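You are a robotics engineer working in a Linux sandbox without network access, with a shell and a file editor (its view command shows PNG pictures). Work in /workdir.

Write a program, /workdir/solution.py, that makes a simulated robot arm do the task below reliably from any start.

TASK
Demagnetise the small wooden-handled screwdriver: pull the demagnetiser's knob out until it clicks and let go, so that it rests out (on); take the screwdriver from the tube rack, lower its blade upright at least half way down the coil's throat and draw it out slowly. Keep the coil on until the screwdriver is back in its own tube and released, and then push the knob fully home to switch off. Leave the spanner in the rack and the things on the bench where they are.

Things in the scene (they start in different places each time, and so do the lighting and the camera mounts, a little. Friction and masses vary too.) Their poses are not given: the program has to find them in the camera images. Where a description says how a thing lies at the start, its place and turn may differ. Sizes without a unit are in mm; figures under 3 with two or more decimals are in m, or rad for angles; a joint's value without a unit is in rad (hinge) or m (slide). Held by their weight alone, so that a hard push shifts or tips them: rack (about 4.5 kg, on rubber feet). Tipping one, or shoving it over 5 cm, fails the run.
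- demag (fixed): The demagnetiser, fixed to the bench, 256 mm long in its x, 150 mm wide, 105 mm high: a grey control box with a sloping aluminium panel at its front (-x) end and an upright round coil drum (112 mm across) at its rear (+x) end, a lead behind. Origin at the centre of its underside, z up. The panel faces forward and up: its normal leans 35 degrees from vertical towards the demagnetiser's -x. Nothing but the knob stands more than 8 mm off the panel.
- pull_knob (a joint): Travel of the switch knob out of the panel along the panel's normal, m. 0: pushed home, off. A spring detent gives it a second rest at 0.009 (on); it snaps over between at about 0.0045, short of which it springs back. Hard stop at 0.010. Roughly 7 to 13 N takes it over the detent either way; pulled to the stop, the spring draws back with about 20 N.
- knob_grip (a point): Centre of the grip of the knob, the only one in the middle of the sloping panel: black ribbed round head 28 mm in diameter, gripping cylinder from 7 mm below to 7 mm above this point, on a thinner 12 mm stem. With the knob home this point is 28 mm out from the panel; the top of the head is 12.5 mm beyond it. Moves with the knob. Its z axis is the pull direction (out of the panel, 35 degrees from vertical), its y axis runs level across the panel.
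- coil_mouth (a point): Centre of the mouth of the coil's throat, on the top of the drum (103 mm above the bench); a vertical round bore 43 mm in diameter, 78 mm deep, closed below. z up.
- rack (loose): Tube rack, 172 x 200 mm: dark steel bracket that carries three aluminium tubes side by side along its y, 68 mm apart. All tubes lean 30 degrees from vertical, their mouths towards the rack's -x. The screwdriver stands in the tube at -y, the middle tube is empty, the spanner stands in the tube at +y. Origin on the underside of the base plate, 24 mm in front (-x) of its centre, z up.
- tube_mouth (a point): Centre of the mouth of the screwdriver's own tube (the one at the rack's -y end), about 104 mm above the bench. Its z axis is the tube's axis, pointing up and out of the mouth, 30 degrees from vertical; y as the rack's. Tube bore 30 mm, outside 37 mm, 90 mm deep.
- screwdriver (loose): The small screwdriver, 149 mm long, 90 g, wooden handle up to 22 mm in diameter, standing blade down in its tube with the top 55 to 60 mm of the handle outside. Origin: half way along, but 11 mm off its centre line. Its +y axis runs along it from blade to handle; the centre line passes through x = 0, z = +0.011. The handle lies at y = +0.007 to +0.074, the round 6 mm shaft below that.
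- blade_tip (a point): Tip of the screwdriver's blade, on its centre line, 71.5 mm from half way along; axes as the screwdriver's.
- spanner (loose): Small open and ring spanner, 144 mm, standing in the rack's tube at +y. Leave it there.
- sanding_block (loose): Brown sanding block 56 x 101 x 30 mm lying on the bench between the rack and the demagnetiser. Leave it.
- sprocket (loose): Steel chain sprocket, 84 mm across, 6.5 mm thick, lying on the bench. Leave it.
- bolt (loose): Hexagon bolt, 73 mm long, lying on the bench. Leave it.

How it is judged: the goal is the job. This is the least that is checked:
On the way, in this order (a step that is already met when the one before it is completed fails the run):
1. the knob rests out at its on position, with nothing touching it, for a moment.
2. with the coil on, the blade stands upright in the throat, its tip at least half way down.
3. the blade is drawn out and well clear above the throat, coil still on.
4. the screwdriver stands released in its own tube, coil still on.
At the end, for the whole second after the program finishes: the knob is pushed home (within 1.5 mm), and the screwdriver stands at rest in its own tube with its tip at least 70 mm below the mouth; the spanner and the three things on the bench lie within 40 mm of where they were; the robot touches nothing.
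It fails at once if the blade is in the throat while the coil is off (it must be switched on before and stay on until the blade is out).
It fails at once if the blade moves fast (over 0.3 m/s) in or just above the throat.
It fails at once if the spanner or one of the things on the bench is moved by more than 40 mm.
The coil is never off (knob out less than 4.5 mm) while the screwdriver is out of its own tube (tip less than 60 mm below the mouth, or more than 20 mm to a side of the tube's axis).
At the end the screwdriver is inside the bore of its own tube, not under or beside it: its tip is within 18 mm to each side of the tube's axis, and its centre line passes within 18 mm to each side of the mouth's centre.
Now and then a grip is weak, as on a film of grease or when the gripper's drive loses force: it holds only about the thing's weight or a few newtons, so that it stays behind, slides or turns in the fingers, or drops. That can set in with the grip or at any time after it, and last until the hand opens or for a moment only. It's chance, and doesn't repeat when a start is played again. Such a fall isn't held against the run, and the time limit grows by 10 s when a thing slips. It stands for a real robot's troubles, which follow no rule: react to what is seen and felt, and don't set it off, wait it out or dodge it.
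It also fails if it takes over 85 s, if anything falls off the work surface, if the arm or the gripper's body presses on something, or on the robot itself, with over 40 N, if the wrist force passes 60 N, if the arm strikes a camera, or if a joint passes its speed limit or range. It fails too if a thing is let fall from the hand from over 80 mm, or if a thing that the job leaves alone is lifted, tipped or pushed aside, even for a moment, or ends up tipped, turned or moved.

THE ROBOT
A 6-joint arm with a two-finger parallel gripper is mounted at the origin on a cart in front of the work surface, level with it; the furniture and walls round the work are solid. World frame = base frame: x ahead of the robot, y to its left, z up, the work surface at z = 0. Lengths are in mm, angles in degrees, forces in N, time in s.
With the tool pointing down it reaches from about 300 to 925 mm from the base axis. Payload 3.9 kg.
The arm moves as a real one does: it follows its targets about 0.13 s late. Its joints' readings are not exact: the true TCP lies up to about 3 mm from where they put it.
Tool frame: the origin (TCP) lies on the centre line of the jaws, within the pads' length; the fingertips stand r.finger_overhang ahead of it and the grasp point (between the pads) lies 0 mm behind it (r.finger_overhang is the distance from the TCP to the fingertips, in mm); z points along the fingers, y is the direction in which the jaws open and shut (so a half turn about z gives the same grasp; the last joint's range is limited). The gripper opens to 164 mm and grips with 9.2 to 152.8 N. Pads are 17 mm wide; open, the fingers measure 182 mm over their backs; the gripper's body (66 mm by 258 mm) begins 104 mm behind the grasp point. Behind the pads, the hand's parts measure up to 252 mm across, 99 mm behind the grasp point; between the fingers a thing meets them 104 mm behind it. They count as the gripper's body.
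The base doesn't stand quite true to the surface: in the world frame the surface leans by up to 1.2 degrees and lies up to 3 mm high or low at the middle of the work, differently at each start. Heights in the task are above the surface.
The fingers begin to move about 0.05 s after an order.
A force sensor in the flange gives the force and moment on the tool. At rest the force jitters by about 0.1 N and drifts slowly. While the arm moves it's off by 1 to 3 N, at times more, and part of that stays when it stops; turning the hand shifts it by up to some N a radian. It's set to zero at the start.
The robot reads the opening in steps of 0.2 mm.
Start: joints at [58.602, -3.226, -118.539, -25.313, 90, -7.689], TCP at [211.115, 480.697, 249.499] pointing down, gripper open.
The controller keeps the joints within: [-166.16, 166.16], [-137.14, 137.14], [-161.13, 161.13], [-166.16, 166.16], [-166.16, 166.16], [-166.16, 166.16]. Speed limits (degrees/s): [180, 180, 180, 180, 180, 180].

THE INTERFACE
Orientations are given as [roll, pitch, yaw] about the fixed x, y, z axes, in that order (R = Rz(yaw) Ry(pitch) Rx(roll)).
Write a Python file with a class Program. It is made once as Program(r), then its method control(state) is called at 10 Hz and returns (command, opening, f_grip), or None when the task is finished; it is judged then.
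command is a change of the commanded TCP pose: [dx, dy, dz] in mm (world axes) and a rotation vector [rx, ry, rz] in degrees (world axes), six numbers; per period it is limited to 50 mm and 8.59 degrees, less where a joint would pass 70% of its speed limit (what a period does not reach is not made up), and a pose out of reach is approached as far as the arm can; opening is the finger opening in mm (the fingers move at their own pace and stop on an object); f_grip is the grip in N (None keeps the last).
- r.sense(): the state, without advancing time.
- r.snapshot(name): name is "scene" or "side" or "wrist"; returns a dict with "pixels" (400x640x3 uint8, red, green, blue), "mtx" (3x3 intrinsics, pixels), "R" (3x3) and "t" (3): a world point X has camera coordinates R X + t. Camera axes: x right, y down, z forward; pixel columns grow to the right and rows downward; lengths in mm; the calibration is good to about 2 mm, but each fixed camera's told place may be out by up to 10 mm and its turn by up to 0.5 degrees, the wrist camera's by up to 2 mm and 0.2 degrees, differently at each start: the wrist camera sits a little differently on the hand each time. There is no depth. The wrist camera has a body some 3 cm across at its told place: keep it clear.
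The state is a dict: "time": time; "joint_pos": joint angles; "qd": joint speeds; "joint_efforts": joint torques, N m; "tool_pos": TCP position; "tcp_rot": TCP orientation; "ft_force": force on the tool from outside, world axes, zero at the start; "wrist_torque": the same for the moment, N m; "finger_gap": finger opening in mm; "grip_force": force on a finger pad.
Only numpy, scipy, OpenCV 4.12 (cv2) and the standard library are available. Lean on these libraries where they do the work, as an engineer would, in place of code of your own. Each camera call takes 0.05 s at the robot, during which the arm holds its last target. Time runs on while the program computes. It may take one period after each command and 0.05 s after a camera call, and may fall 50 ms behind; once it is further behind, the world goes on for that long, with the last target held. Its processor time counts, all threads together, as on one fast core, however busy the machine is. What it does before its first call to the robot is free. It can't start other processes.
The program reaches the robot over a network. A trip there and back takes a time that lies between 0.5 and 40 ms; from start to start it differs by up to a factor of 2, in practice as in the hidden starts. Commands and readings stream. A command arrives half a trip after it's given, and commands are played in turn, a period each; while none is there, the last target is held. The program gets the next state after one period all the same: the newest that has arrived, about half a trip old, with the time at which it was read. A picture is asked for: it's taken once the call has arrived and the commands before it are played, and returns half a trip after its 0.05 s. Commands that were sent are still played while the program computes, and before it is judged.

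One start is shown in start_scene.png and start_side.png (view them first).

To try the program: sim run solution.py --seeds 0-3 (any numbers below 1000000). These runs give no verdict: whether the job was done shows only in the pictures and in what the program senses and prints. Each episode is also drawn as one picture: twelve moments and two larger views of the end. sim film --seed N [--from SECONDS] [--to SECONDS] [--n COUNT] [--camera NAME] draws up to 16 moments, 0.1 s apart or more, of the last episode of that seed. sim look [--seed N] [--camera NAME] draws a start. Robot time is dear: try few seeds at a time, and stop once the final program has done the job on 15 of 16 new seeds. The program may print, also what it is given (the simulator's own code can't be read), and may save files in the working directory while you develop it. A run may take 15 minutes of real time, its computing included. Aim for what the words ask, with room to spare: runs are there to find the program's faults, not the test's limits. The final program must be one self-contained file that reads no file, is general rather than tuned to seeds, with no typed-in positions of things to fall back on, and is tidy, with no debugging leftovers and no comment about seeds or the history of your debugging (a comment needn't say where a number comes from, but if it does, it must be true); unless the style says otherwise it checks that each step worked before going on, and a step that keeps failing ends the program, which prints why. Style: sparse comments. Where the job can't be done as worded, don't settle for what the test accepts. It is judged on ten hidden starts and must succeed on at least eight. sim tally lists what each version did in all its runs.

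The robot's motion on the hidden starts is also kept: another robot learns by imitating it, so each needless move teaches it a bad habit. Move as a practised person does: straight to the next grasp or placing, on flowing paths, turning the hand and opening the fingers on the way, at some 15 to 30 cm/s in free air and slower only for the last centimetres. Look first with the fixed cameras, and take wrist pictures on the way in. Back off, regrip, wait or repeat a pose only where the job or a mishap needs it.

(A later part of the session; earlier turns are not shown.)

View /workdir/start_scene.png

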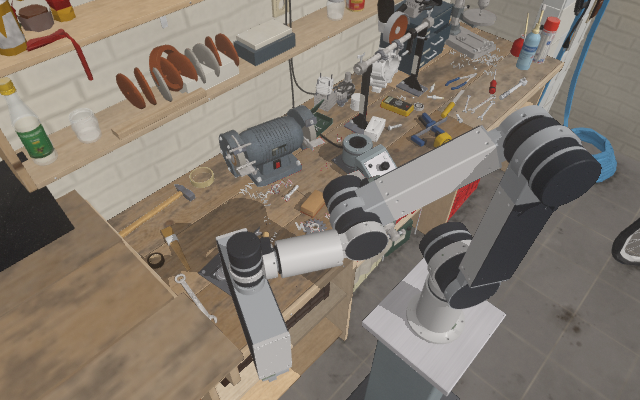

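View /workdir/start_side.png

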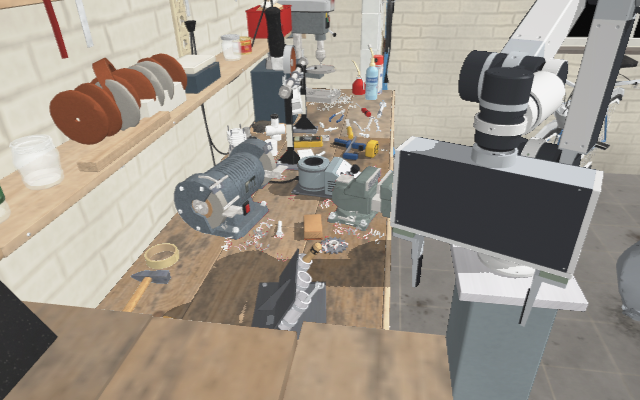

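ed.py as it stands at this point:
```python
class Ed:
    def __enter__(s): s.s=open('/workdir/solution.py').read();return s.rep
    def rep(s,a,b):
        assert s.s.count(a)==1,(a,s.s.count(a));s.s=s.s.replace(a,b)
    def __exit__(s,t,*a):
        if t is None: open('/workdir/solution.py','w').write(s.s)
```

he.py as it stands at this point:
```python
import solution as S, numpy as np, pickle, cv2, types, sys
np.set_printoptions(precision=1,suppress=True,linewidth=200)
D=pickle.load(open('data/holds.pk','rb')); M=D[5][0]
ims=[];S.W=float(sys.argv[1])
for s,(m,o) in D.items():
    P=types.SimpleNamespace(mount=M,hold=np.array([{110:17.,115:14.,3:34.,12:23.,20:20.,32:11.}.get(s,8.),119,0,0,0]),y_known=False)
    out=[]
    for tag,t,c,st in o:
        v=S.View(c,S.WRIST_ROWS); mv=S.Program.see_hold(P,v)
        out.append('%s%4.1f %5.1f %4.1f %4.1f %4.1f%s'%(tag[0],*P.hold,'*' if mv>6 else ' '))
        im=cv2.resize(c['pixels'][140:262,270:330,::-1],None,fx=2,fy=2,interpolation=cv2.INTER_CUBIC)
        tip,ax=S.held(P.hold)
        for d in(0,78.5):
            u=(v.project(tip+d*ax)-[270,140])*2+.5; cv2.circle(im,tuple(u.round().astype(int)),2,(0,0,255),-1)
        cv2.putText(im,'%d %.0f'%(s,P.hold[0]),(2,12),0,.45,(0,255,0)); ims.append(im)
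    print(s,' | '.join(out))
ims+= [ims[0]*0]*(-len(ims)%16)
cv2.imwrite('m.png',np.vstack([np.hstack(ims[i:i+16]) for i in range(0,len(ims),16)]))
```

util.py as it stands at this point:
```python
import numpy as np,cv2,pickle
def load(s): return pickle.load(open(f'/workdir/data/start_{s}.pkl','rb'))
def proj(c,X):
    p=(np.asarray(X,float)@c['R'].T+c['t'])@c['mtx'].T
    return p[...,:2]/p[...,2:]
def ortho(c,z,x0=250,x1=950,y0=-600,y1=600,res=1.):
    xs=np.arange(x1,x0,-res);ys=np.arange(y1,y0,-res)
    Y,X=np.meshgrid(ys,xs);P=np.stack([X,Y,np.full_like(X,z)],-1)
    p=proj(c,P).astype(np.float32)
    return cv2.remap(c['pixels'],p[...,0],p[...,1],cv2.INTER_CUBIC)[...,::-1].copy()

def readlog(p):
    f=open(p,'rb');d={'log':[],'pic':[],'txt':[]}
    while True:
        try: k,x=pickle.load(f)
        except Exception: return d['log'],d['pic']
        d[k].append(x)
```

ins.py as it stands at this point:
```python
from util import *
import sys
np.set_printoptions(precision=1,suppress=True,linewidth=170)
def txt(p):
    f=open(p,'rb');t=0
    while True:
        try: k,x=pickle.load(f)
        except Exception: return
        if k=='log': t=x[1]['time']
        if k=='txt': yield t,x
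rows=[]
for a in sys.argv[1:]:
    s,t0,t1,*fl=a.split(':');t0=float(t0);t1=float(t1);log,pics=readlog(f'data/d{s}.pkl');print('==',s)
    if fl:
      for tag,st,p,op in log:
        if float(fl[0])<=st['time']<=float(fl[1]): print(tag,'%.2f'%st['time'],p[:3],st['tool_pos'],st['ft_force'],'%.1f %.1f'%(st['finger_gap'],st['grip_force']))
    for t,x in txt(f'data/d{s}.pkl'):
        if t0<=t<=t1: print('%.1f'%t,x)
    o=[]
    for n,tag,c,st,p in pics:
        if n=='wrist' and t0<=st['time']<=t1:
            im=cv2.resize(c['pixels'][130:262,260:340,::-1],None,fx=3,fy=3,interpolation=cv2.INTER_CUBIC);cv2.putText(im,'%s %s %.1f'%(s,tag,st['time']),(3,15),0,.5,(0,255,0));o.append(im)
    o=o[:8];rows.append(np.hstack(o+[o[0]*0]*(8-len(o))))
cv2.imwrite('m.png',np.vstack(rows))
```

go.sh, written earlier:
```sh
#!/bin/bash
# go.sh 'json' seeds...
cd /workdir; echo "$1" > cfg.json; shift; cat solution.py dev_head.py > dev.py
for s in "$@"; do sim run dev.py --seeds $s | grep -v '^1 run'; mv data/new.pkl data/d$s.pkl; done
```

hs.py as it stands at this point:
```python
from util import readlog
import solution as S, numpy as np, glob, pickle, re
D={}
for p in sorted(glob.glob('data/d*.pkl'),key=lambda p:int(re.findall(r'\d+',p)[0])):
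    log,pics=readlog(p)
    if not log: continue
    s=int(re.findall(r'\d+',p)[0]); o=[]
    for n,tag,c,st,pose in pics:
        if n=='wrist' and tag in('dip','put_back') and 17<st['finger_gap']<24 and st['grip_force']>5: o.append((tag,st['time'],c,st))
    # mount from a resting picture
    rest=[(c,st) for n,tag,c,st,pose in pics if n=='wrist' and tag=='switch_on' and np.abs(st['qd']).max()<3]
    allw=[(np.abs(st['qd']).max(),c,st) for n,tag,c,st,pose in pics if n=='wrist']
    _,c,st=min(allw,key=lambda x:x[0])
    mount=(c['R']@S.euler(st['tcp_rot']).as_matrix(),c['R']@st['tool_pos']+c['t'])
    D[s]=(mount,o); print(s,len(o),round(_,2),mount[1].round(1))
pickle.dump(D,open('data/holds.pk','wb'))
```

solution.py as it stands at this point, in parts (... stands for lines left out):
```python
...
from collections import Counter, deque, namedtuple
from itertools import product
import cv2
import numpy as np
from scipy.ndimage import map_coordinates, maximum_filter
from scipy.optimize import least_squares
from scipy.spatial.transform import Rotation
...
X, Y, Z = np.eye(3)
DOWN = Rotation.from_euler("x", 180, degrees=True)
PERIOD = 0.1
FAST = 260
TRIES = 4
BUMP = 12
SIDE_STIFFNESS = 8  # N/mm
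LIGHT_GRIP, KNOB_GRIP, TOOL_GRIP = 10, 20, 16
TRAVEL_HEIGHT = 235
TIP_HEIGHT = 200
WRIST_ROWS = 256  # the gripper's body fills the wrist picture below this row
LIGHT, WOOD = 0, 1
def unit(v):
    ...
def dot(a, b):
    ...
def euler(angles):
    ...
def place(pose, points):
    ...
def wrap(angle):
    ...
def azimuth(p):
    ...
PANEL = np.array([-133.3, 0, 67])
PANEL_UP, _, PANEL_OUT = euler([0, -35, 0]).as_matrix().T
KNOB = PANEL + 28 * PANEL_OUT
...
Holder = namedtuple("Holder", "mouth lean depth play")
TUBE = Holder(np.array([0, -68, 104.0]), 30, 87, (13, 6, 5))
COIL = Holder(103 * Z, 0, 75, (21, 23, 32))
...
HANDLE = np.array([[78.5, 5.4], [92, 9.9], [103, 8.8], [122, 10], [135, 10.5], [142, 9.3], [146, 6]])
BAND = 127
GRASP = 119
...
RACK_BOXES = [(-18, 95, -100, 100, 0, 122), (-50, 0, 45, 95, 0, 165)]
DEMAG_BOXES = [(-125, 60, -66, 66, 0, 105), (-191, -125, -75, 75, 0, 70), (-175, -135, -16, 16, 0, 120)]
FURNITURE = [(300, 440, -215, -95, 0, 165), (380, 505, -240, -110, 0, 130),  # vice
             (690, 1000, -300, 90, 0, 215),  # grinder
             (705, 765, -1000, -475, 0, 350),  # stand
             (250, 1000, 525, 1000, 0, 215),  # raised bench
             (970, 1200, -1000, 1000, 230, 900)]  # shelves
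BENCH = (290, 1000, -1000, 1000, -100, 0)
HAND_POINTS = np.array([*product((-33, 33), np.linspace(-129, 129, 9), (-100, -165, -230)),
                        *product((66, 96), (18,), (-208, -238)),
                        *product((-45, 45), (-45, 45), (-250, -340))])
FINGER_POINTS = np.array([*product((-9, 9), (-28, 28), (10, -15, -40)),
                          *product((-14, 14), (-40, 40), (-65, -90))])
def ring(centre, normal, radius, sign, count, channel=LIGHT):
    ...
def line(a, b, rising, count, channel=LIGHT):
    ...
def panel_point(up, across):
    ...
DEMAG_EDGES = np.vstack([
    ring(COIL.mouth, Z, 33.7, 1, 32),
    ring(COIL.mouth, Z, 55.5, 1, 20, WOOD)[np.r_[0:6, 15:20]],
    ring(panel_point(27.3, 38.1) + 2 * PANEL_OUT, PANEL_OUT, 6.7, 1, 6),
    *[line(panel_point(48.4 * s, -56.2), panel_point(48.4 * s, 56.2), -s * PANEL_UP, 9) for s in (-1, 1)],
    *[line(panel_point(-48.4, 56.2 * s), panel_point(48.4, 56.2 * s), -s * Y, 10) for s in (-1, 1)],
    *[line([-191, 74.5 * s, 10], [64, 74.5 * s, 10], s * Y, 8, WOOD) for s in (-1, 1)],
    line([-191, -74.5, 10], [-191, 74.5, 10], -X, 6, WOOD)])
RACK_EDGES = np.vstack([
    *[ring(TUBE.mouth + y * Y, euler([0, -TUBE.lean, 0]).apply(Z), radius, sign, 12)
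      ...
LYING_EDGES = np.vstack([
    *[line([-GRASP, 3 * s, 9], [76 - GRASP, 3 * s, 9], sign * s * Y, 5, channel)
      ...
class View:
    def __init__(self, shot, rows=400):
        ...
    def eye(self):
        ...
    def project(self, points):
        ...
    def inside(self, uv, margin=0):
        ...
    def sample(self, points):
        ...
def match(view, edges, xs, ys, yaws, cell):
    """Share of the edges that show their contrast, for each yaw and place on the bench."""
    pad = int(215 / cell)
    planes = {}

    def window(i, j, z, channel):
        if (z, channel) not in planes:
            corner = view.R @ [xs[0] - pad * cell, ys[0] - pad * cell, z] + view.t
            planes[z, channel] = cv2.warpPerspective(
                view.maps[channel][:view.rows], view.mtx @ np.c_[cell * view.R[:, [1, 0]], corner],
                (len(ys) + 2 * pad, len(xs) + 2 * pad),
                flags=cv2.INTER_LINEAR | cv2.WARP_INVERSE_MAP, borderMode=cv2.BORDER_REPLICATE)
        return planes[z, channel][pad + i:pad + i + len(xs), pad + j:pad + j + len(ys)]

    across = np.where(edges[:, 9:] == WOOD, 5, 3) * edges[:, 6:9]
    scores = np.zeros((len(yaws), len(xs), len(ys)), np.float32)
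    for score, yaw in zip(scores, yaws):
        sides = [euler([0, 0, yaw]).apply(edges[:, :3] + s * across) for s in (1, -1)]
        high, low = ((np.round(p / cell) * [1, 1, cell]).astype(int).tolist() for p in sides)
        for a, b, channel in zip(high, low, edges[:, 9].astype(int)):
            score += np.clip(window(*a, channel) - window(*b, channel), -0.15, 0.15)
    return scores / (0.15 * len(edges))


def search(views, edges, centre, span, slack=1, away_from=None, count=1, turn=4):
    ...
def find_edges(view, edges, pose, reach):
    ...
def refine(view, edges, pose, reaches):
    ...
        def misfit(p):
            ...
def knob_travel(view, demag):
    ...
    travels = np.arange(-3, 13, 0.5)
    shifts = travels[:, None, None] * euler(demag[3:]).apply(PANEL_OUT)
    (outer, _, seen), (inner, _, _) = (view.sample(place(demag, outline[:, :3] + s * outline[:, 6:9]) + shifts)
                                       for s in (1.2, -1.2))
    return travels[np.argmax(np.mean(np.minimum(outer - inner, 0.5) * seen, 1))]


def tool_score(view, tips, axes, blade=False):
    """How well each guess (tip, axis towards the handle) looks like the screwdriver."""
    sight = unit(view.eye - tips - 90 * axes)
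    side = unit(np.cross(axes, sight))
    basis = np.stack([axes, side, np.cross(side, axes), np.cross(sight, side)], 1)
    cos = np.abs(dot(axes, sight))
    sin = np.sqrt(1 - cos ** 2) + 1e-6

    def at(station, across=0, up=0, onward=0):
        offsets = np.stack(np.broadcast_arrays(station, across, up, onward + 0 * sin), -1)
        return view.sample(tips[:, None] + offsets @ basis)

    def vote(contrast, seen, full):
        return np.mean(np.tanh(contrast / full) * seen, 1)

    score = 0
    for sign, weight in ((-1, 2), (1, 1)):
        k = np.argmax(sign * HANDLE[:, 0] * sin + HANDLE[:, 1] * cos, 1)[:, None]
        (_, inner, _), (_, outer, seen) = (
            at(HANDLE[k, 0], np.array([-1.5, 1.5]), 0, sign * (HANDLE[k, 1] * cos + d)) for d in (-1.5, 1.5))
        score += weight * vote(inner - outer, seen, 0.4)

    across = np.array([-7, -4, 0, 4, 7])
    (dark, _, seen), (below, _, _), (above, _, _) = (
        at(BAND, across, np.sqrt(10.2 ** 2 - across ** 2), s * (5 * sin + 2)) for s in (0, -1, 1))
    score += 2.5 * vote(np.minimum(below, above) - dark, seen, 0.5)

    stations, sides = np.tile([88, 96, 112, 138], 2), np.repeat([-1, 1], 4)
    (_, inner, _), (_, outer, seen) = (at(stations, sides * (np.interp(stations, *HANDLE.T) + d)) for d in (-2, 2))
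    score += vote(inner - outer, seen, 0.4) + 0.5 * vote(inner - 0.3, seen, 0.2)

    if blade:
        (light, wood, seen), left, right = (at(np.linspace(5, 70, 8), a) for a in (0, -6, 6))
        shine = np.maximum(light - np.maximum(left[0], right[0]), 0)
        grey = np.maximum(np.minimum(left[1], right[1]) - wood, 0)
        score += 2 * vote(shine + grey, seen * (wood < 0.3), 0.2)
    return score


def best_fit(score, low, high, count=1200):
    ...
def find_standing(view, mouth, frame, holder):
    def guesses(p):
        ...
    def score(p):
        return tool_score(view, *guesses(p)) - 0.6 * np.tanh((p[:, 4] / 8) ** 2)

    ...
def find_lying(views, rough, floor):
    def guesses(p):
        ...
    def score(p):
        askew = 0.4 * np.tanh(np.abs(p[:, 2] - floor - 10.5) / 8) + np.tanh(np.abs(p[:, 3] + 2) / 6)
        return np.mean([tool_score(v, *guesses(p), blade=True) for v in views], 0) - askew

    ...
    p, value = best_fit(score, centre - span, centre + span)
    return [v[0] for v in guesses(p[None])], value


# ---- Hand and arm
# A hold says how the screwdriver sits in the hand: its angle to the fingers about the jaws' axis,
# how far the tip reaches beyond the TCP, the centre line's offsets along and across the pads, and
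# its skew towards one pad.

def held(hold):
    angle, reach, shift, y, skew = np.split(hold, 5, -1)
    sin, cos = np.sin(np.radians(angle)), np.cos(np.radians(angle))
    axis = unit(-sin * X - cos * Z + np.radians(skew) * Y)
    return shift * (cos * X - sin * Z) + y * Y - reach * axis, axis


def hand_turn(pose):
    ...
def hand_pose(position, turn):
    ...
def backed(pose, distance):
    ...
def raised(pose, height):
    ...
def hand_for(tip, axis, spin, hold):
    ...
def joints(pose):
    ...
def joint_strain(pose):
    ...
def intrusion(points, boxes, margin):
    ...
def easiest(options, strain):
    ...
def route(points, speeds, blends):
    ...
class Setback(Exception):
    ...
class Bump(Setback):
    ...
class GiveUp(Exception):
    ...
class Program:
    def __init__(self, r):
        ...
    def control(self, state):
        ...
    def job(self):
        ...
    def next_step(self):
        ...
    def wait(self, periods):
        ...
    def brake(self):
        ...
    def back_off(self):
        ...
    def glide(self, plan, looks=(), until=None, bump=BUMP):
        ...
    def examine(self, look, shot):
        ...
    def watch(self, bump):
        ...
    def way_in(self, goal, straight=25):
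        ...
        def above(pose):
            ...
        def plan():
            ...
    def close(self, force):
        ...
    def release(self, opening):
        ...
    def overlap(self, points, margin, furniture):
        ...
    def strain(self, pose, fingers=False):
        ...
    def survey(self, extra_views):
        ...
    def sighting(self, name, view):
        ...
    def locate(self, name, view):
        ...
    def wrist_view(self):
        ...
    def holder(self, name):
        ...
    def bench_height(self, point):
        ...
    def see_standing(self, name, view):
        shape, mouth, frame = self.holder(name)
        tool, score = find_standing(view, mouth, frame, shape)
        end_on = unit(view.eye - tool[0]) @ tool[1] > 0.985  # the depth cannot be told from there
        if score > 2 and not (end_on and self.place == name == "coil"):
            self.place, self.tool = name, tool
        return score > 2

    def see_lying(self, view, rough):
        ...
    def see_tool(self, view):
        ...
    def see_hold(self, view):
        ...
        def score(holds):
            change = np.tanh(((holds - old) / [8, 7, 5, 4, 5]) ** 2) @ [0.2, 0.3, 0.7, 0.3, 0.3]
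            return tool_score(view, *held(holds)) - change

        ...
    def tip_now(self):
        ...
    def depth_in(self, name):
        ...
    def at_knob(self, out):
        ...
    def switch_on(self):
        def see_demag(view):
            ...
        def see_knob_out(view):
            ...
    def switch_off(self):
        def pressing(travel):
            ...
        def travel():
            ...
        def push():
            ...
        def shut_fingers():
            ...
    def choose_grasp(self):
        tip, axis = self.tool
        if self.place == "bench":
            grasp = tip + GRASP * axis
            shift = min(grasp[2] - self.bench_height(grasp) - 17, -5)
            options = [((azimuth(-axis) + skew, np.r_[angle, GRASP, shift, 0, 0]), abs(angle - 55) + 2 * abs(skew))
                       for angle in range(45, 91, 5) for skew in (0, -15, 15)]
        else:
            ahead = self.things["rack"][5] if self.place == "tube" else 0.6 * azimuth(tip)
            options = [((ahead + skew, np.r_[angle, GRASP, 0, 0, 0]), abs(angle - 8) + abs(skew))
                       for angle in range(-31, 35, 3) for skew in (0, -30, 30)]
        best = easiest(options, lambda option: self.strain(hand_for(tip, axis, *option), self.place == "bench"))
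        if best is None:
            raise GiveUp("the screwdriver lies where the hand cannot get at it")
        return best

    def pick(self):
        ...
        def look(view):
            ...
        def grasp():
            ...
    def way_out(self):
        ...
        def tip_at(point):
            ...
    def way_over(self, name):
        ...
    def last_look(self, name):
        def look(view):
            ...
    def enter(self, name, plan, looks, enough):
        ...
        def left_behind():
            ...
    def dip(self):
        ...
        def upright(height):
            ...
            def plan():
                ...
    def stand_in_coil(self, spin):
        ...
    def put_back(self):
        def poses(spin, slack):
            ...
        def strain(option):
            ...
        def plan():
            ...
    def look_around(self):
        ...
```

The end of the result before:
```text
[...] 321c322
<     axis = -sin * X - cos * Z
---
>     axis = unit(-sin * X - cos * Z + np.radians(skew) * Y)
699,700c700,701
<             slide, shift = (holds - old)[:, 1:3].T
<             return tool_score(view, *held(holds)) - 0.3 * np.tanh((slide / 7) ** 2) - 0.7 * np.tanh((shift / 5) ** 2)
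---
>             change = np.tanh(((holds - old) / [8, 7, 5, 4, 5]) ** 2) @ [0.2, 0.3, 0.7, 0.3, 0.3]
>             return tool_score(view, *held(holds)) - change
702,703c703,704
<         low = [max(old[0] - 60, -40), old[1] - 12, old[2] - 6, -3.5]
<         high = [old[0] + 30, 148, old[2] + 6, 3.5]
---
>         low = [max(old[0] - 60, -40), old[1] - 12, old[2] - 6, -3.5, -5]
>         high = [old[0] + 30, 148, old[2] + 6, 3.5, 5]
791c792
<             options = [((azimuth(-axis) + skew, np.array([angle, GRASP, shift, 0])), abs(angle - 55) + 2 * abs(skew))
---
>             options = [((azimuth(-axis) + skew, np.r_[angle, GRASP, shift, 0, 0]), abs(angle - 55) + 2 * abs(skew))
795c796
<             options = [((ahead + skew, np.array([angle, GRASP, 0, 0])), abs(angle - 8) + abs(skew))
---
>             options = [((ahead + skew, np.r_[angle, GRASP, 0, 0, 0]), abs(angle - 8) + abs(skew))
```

```bash
cd /workdir && python3 - <<'E'
from ed import Ed
with Ed() as rep:
    rep("""def tool_score(view, tips, axes, blade=False):""","""def tool_score(view, tips, axes, blade=False, WS=0, WB=0):""")
    rep("""    if blade:
""","""    if WS:
        _, wood, seen = at(np.repeat([85, 91], 5), np.tile([-5, -2.5, 0, 2.5, 5], 2))
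        score += WS * vote(wood.min(1, keepdims=True) - 0.3, 1, 0.2)
    if WB:
        stations = np.linspace(5, 70, 8)
        (light, wood, seen), left, right = (at(stations, a) for a in (0, -6, 6))
        shine = np.maximum(light - np.maximum(left[0], right[0]), 0)
        grey = np.maximum(np.minimum(left[1], right[1]) - wood, 0)
        shade = np.maximum(np.minimum(left[0], right[0]) - light, 0)
        score += WB * vote(shine + shade + grey, seen & (wood < 0.3) & ((92 - stations) * sin > 11), 0.2)
    if blade:
""")
E
cat > hm.py <<'E'
import solution as S, numpy as np, pickle
D=pickle.load(open('data/holds.pk','rb')); M=D[5][0]
T={}
for l in open('he_1.txt'):
    s,r=l.split(' ',1); T[int(s)]=[(float(x.strip()[1:].split()[0]),float(x.strip()[1:].split()[1])) for x in r.split('|')]
for WS,WB in((0,0),(1,0),(0,1),(1,1),(1.5,0)):
  R=[]
  for s,(m,o) in D.items():
    for k,(tag,t,c,st) in enumerate(o):
        v=S.View(c,S.WRIST_ROWS); v.R,v.t=M; a,r=T[s][k]; old=np.array([a,r,0,-.7,0])
        def sc(h): return S.tool_score(v,*S.held(h),WS=WS,WB=WB)-np.tanh(((h-old)/[8,7,5,4,5])**2)@[0,.3,.7,.3,.3]
        f=lambda lo,hi:S.best_fit(sc,[lo,r-12,-6,-3.5,-5],[hi,148,6,3.5,5],2500)
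        g=f(a-2,a+2); b=max([f(-40,a-5),f(a+5,a+35)],key=lambda x:x[1])
        R.append((round(g[1]-b[1],2),s,k,round(g[1],1),int(a),int(b[0][0])))
  R.sort(); print(WS,WB,'median',R[len(R)//2][0],'minscore',min(r[3] for r in R),[tuple(map(float,r)) for r in R[:7]])
E
python3 hm.py
```

```text
0 0 median 0.8 minscore 2.6 [(0.08, 115.0, 2.0, 3.5, 14.0, 21.0), (0.13, 5.0, 3.0, 4.0, 6.0, -21.0), (0.15, 115.0, 3.0, 3.4, 14.0, 21.0), (0.21, 5.0, 2.0, 4.0, 6.0, -21.0), (0.25, 24.0, 3.0, 3.6, 1.0, -21.0), (0.25, 31.0, 0.0, 4.0, 8.0, -21.0), (0.3, 115.0, 4.0, 3.2, 11.0, -38.0)]
1 0 median 0.8 minscore 2.6 [(0.12, 15.0, 1.0, 2.6, 3.0, -20.0), (0.16, 5.0, 1.0, 3.9, 8.0, -22.0), (0.2, 24.0, 3.0, 4.2, 1.0, -21.0), (0.21, 31.0, 0.0, 4.7, 8.0, -21.0), (0.23, 5.0, 3.0, 4.7, 6.0, -21.0), (0.26, 5.0, 2.0, 4.7, 6.0, -21.0), (0.26, 7.0, 0.0, 4.5, 8.0, -22.0)]
0 1 median 1.11 minscore 3.2 [(0.29, 24.0, 3.0, 3.7, 1.0, -21.0), (0.31, 5.0, 3.0, 4.2, 6.0, -21.0), (0.46, 5.0, 2.0, 4.3, 6.0, -21.0), (0.57, 28.0, 3.0, 4.1, 9.0, -21.0), (0.58, 20.0, 1.0, 3.5, 20.0, 31.0), (0.6, 27.0, 3.0, 4.1, 8.0, -22.0), (0.61, 115.0, 2.0, 4.2, 14.0, 22.0)]
1 1 median 1.12 minscore 3.1 [(0.25, 24.0, 3.0, 4.2, 1.0, -21.0), (0.41, 5.0, 3.0, 4.8, 6.0, -21.0), (0.54, 31.0, 3.0, 4.7, 9.0, -22.0), (0.58, 5.0, 2.0, 5.0, 6.0, -21.0), (0.59, 17.0, 1.0, 4.5, 7.0, -22.0), (0.63, 7.0, 0.0, 4.9, 8.0, -22.0), (0.63, 15.0, 3.0, 3.8, 3.0, -22.0)]
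1.5 0 median 0.77 minscore 2.5 [(-0.18, 15.0, 1.0, 2.5, 3.0, -20.0), (0.04, 5.0, 1.0, 4.2, 8.0, -22.0), (0.15, 31.0, 1.0, 3.9, 8.0, -21.0), (0.2, 24.0, 1.0, 3.5, 2.0, -31.0), (0.21, 24.0, 3.0, 4.4, 1.0, -21.0), (0.22, 31.0, 0.0, 5.0, 8.0, -21.0), (0.24, 5.0, 3.0, 5.0, 6.0, -21.0)]
```

```bash
cd /workdir && python3 - <<'E'
s=open('solution.py').read()
a=s.index("    if WS:");b=s.index("    return score\n",a)
s=s[:a]+'''    if where != "holder":
        stations = np.linspace(5, 70, 8)
        (light, wood, seen), left, right = (at(stations, a) for a in (0, -6, 6))
        seen = seen & (wood < 0.3) & ((HANDLE[1, 0] - stations) * sin > 11)
        shine = np.maximum(light - np.maximum(left[0], right[0]), 0)
        shade = np.maximum(np.minimum(left[0], right[0]) - light, 0)
        grey = np.maximum(np.minimum(left[1], right[1]) - wood, 0)
        score += 2 * vote(shine + grey, seen, 0.2) if where == "bench" else vote(shine + shade + grey, seen, 0.2)
'''+s[b:]
for x,y in [("blade=False, WS=0, WB=0):","where):"),
 ("*guesses(p), blade=True)",'*guesses(p), "bench")'),("tool_score(view, *guesses(p)) -",'tool_score(view, *guesses(p), "holder") -'),
 ("tool_score(view, *held(holds)) -",'tool_score(view, *held(holds), "hand") -'),("@ [0.2, 0.3, 0.7","@ [0.3, 0.3, 0.7"),
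 ("(tip, axis towards the handle) looks like the screwdriver.","(tip, axis towards the handle) looks like the screwdriver in a holder, hand or bench."),
 ]:
    assert s.count(x)==1,x; s=s.replace(x,y)
s=s.replace('"""How well each guess (tip, axis towards the handle) looks like the screwdriver in a holder, hand or bench."""','"""How well each guess (tip, axis towards the handle) fits; where is "holder", "hand" or "bench"."""')
s=s.replace("""            options = [((azimuth(-axis) + skew, np.r_""","""            options = [((azimuth(-axis) + skew, np.r_""")
s=s.replace("angle, reach, shift, y, skew = np.split","angle, reach, shift, y, cant = np.split").replace("np.radians(skew) * Y","np.radians(cant) * Y").replace("# its skew towards one pad.","# its cant towards one pad.")
open('solution.py','w').write(s)
E
python3 he.py 0 | grep '\*'; awk 'length>120' solution.py; sed -n 237,278p solution.py;  ./go.sh '{"v":1}' 115
```

```text
12 d24.0 118.2  0.3 -0.8  0.3  | d24.0 117.1  1.2 -1.2 -0.9  | p 8.1 115.0  0.9 -0.4 -1.4* | p 8.3 113.9  1.3 -0.5 -0.1 
15 d 4.5 116.7 -1.2 -2.5  0.1* | d 3.3 117.1 -1.9 -1.8  0.6  | p 2.0 118.4 -2.2 -2.7 -0.5  | p 2.8 118.6 -2.0 -2.2 -0.4 
24 d 4.1 118.4 -1.1 -1.8 -0.2* | d 2.3 117.6 -1.1 -1.9 -0.7  | p 2.3 117.2 -0.9 -2.1 -0.3  | p 2.4 119.5 -1.8 -2.0 -0.1 
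26 d10.2 116.2  0.5 -1.3  0.1* | d 5.1 115.9 -0.6 -1.0 -0.3* | d 4.6 115.8 -0.8 -0.6  0.5  | p 6.3 114.7 -0.3 -1.2  1.3  | p 6.3 113.7  0.2 -0.7  0.9 
110 d20.1 119.3  0.4 -0.5  0.6* | d19.7 119.2  0.8 -0.5  1.0  | p20.3 118.7  0.9 -0.7  0.1  | p19.9 118.4  1.1 -0.7 -0.3 
115 d15.1 118.2 -0.5 -0.7 -2.3  | d15.4 118.7 -0.2 -1.1 -0.8  | p14.9 117.5 -0.1 -0.6 -3.4  | p14.9 115.9  1.1 -0.7 -3.8  | p11.7 108.5 -0.3 -0.9 -3.0* | d11.8 109.4 -1.1 -0.4 -3.2  | d11.7 109.4 -1.0 -0.4 -3.5  | p 8.2 115.7  0.1 -0.9  0.1* | p 8.7 116.0 -0.1 -0.7  0.3 
def tool_score(view, tips, axes, where):
    """How well each guess (tip, axis towards the handle) fits; where is "holder", "hand" or "bench"."""
    sight = unit(view.eye - tips - 90 * axes)
    side = unit(np.cross(axes, sight))
    basis = np.stack([axes, side, np.cross(side, axes), np.cross(sight, side)], 1)
    cos = np.abs(dot(axes, sight))
    sin = np.sqrt(1 - cos ** 2) + 1e-6

    def at(station, across=0, up=0, onward=0):
        offsets = np.stack(np.broadcast_arrays(station, across, up, onward + 0 * sin), -1)
        return view.sample(tips[:, None] + offsets @ basis)

    def vote(contrast, seen, full):
        return np.mean(np.tanh(contrast / full) * seen, 1)

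    score = 0
    for sign, weight in ((-1, 2), (1, 1)):
        k = np.argmax(sign * HANDLE[:, 0] * sin + HANDLE[:, 1] * cos, 1)[:, None]
        (_, inner, _), (_, outer, seen) = (
            at(HANDLE[k, 0], np.array([-1.5, 1.5]), 0, sign * (HANDLE[k, 1] * cos + d)) for d in (-1.5, 1.5))
        score += weight * vote(inner - outer, seen, 0.4)

    across = np.array([-7, -4, 0, 4, 7])
    (dark, _, seen), (below, _, _), (above, _, _) = (
        at(BAND, across, np.sqrt(10.2 ** 2 - across ** 2), s * (5 * sin + 2)) for s in (0, -1, 1))
    score += 2.5 * vote(np.minimum(below, above) - dark, seen, 0.5)

    stations, sides = np.tile([88, 96, 112, 138], 2), np.repeat([-1, 1], 4)
    (_, inner, _), (_, outer, seen) = (at(stations, sides * (np.interp(stations, *HANDLE.T) + d)) for d in (-2, 2))
    score += vote(inner - outer, seen, 0.4) + 0.5 * vote(inner - 0.3, seen, 0.2)

    if where != "holder":
        stations = np.linspace(5, 70, 8)
        (light, wood, seen), left, right = (at(stations, a) for a in (0, -6, 6))
        seen = seen & (wood < 0.3) & ((HANDLE[1, 0] - stations) * sin > 11)
        shine = np.maximum(light - np.maximum(left[0], right[0]), 0)
        shade = np.maximum(np.minimum(left[0], right[0]) - light, 0)
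        grey = np.maximum(np.minimum(left[1], right[1]) - wood, 0)
        score += 2 * vote(shine + grey, seen, 0.2) if where == "bench" else vote(shine + shade + grey, seen, 0.2)
    return score


seed 115: ran (30.97 s, 0.27 s of it while the program computed)
  peaks (forces smoothed over 0.04 s; joint_speed as a share of its limit): {'wrist_N': 12.69, 'joint_speed': 0.43}
  printed:
    0.1 switch_on tube None
    6.9 pick tube None
    11.4 dip hand tube
        hold dip [ 18.1 117.2   1.1  -0.7  -1.6] moved 4.6
        hold dip [ 17.8 114.8   2.4   0.1  -3.7] moved 5.7
    16.6 put_back hand drawn
        hold put_back [ 17.3 115.7   1.6  -0.4  -3.4] moved 2.4
    24.0 switch_off tube None
    Done: the screwdriver is demagnetised and in its tube, and the coil is off.
seed 115 drawn, picture: /workdir/pics/film_99_115.png
```

```bash
cd /workdir && grep -h -o "FORCED.*" -r /tmp/bash_jobs.*/*/stdout 2>/dev/null | tail -30; grep -l "pick bench" /tmp/bash_jobs.*/*/stdout | xargs grep -h -E "^seed [0-9]+: |FORCED|Done|Giving" | tail -40
```

```bash
cd /workdir && python3 - <<'E'
from util import readlog
for s in (4,6,7,13,14):
    log,_=readlog(f'data/d{s}.pkl'); last=None;o=[]
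    for tag,st,p,op in log:
        if tag!=last: o.append((tag,round(st['time'],1)));last=tag
    print(s,o)
E
./go.sh '{"v":1,"force":["dip",1.3,0.25,26]}' 4 | grep -v find_lying
```

```text
4 [('switch_on', 0.1), ('pick', 4.9), ('dip', 9.9), ('look_around', 13.8), ('pick', 15.8), ('put_back', 20.3), ('look_around', 26.0), ('pick', 28.7), ('dip', 30.8), ('put_back', 36.6), ('switch_off', 44.5)]
6 [('switch_on', 0.1), ('pick', 4.8), ('dip', 9.5), ('put_back', 15.0), ('look_around', 19.7), ('pick', 25.4)]
7 [('switch_on', 0.1), ('pick', 6.5), ('dip', 10.4), ('look_around', 13.6), ('pick', 13.9)]
13 [('switch_on', 0.1), ('pick', 6.5), ('dip', 10.4), ('put_back', 15.2), ('look_around', 19.8)]
14 [('switch_on', 0.1), ('pick', 6.7), ('dip', 10.6), ('look_around', 13.0)]
seed 4: ran (53.28 s, 4.42 s of it while the program computed)
  peaks (forces smoothed over 0.04 s; joint_speed as a share of its limit): {'wrist_N': 16.81, 'joint_speed': 0.45}
  printed:
    0.1 switch_on tube None
    5.0 pick tube None
    9.9 dip hand tube
        hold dip [  7.7 117.3  -0.   -0.7  -0.2] moved 1.9
    FORCED ['dip', 1.3, 0.25, 26] 11.325
    11.8 s: the screwdriver slipped out of the fingers
    12.1 look_around None None
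    19.3 pick coil None
    21.2 s: the screwdriver is not to be seen at the coil
    21.5 look_around None None
    29.5 pick coil None
    31.2 s: the screwdriver is not to be seen at the coil
    31.5 look_around None None
    39.5 pick coil None
    41.5 s: the screwdriver is not to be seen at the coil
    41.8 look_around None None
    49.8 pick coil None
    51.6 s: the screwdriver is not to be seen at the coil
    Giving up: the screwdriver is not to be seen at the coil, 4 times
seed 4 drawn, picture: /workdir/pics/film_100_4.png
```

```bash
cd /workdir && python3 ins.py 4:12:22 | cut -c1-170; python3 - <<'E'
from util import *
log,pics=readlog('data/d4.pkl')
o=[c['pixels'][:260,:,::-1] for n,t,c,st,p in pics if n=='wrist' and 12<st['time']<22][:6]
o+=[o[0]*0]*(6-len(o))
cv2.imwrite('m.png',np.vstack([np.hstack(o[i:i+2]) for i in (0,2,4)]))
E
```

View /workdir/m.png

```text
== 4
12.3 ('find_standing', ([array([ 506.3, -467.3,   40.7]), array([-0.6,  0.2,  0.7])], np.float64(0.14698795969073955)))
12.3 ('find_standing', ([array([608. , 231.6,  30.5]), array([-0. , -0.3,  1. ])], np.float64(0.26554632129394)))
12.3 ('find_lying', ([array([679.1,  49.4,  13.2]), array([ 0., -1.,  0.])], np.float64(2.2447928714688117)))
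12.3 ('find_lying', ([array([ 572.7, -186.7,   11.1]), array([-0.6, -0.8,  0. ])], np.float64(0.8770687944964357)))
12.3 ('find_lying', ([array([681.4,  51.4,   9.9]), array([ 0., -1.,  0.])], np.float64(2.524661905757579)))
12.3 ('find_lying', ([array([521.2,   5.4,  11.1]), array([-0.2, -1. ,  0. ])], np.float64(1.804973584703492)))
12.3 ('find_lying', ([array([ 380.8, -429.3,   11.5]), array([ 0.8, -0.6,  0. ])], np.float64(0.9099432404507644)))
12.3 ('find_lying', ([array([448.2, -69.5,   9.5]), array([1. , 0.2, 0. ])], np.float64(1.7744825015467456)))
13.7 ('find_standing', ([array([ 506.3, -455.1,   38.7]), array([-0.6,  0.1,  0.8])], np.float64(0.04227940082175558)))
13.7 ('find_standing', ([array([614.4, 221.5,  30.3]), array([0.3, 0.2, 0.9])], np.float64(-7.438392904125471e-11)))
13.7 ('find_lying', ([array([682. ,  48.2,  10.1]), array([ 0., -1.,  0.])], np.float64(2.6551411368968703)))
13.7 ('find_lying', ([array([ 341.5, -224.2,   11.3]), array([-0.1, -1. ,  0. ])], np.float64(2.230329988836693)))
13.7 ('find_lying', ([array([ 341.1, -125.9,    9.8]), array([-0.1, -1. ,  0. ])], np.float64(2.368625823529165)))
13.7 ('find_lying', ([array([ 480.2, -260.7,   10.9]), array([-0.9,  0.4,  0. ])], np.float64(1.1528184143417886)))
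15.3 ('find_standing', ([array([ 507.1, -460.8,   39.7]), array([-0.6,  0.2,  0.8])], np.float64(-5.540202919959746e-14)))
15.3 ('find_standing', ([array([614.4, 221.5,  30.3]), array([0.3, 0.2, 0.9])], np.float64(-7.438392904125471e-11)))
15.3 ('find_lying', ([array([678.8,  46.7,  13.2]), array([ 0.1, -1. ,  0. ])], np.float64(2.4212709448755634)))
15.3 ('find_lying', ([array([ 676.7, -616.7,   11.6]), array([-0.3,  1. ,  0. ])], np.float64(0.3532219835327981)))
15.3 ('find_lying', ([array([ 583.4, -173.6,   11.2]), array([ 0., -1.,  0.])], np.float64(0.8378150358585768)))
15.3 ('find_lying', ([array([ 574.7, -196.7,   11.1]), array([-0.7, -0.7,  0. ])], np.float64(1.792124987333249)))
15.3 ('find_lying', ([array([ 578. , -179.2,   40.8]), array([-0.4, -0.9,  0. ])], np.float64(0.6822521213852859)))
15.3 ('find_lying', ([array([ 717.8, -602.7,   11.6]), array([-0.4,  0.9,  0. ])], np.float64(0.6383489844576391)))
17.0 ('find_standing', ([array([ 510.8, -447.3,   40.4]), array([-0.6,  0. ,  0.8])], np.float64(0.43415576241310105)))
17.0 ('find_standing', ([array([614.4, 221.5,  30.3]), array([0.3, 0.2, 0.9])], np.float64(-7.438392904125471e-11)))
17.0 ('find_lying', ([array([ 582.9, -191.4,   11.3]), array([-0.7, -0.7,  0. ])], np.float64(1.5286526172098478)))
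17.0 ('find_lying', ([array([ 449.3, -525.5,   11.8]), array([-1. , -0.2,  0. ])], np.float64(1.5919411538845438)))
17.0 ('find_lying', ([array([ 451.6, -264.2,   11. ]), array([-1. ,  0.1,  0. ])], np.float64(1.6389501948206557)))
17.0 ('find_lying', ([array([802.5, -29.1,  10.8]), array([-1. , -0.1,  0. ])], np.float64(0.4753237886513315)))
17.0 ('find_lying', ([array([ 449.3, -524.8,   11.5]), array([-1. ,  0.1,  0. ])], np.float64(1.4803120954016593)))
17.0 ('find_lying', ([array([ 451.2, -263.6,   11. ]), array([-1.,  0.,  0.])], np.float64(1.6993455168373768)))
19.2 ('find_standing', ([array([ 492.1, -464.8,   32.3]), array([-0.4,  0.2,  0.9])], np.float64(0.2856789290667544)))
19.2 ('find_standing', ([array([626.8, 218.6,  29.4]), array([0.1, 0.3, 0.9])], np.float64(2.395398145882458)))
21.0 ('find_standing', ([array([634.6, 234.3,  34.2]), array([-0.4,  0.2,  0.9])], np.float64(0.7808860866698255)))
21.7 ('find_standing', ([array([ 507.1, -460.8,   39.7]), array([-0.6,  0.2,  0.8])], np.float64(-5.540202919959746e-14)))
21.7 ('find_standing', ([array([638.6, 208. ,  28.9]), array([-0.5,  0.1,  0.9])], np.float64(1.4700950624522937)))
21.7 ('find_lying', ([array([554.5, 454.7,  17.9]), array([-1. ,  0.1,  0. ])], np.float64(1.9800635507899076)))
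21.7 ('find_lying', ([array([716.8, 334. ,   8.6]), array([-0., -1.,  0.])], np.float64(2.583581229987857)))
21.7 ('find_lying', ([array([456.6, 455.6,   7.9]), array([1. , 0.2, 0. ])], np.float64(1.770591933267783)))
21.7 ('find_lying', ([array([696.5, 334.7,   8.6]), array([ 0., -1.,  0.])], np.float64(2.5640550875815924)))
21.7 ('find_lying', ([array([697.4,  81.5,   8.7]), array([0., 1., 0.])], np.float64(2.7235749372009015)))
21.7 ('find_lying', ([array([749.1, 330.2,   8.7]), array([-0.1, -1. ,  0. ])], np.float64(2.5746687741442806)))
21.7 ('find_lying', ([array([684.7,  84.2,   8.4]), array([0.2, 1. , 0. ])], np.float64(2.64748739184226)))
```

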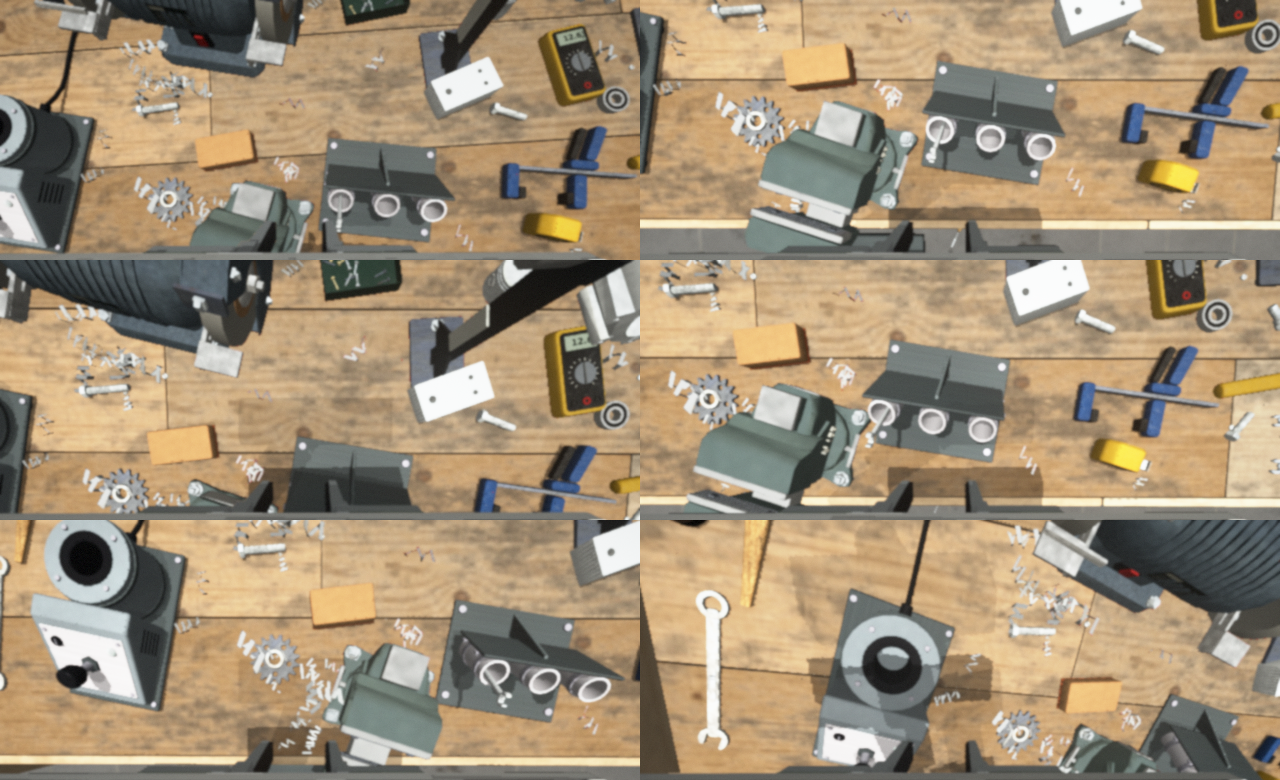

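```bash
cd /workdir && python3 - <<'E'
from ed import Ed
with Ed() as rep:
    rep("""        if score > 2 and not (end_on and self.place == name == "coil"):
            self.place, self.tool = name, tool
        return score > 2
""","""        seen = score > (2 if self.place else 2.7)
        if seen and not (end_on and self.place == name == "coil"):
            self.place, self.tool = name, tool
        return seen
""")
E
./go.sh '{"v":1,"force":["dip",3.0,0.25,26]}' 4 | grep -v "find_lying"
```

```text
seed 4: ran (53.27 s, 0.73 s of it while the program computed)
  peaks (forces smoothed over 0.04 s; joint_speed as a share of its limit): {'wrist_N': 16.86, 'joint_speed': 0.48}
  printed:
    0.1 switch_on tube None
    5.0 pick tube None
    9.9 dip hand tube
        hold dip [  7.8 117.3  -0.   -0.7  -0.2] moved 1.8
    FORCED ['dip', 3.0, 0.25, 26] 12.9917
    13.5 s: the screwdriver slipped out of the fingers
    13.8 look_around None None
    14.1 pick bench None
    16.1 s: the screwdriver is not to be seen at the bench
    16.4 look_around None None
    18.2 pick bench None
    22.4 put_back hand bench
    28.0 look_around None None
    30.0 pick tube None
    32.4 dip hand tube
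        hold dip [  7.7 117.5  -0.3  -0.7   0.5] moved 2.4
        hold dip [  7.4 116.7   0.   -0.4   0.6] moved 0.8
    38.1 put_back hand drawn
        hold put_back [  8.2 116.4   0.1  -0.5   0.9] moved 1.8
    45.9 switch_off tube None
    Done: the screwdriver is demagnetised and in its tube, and the coil is off.
seed 4 drawn, picture: /workdir/pics/film_101_4.png
```

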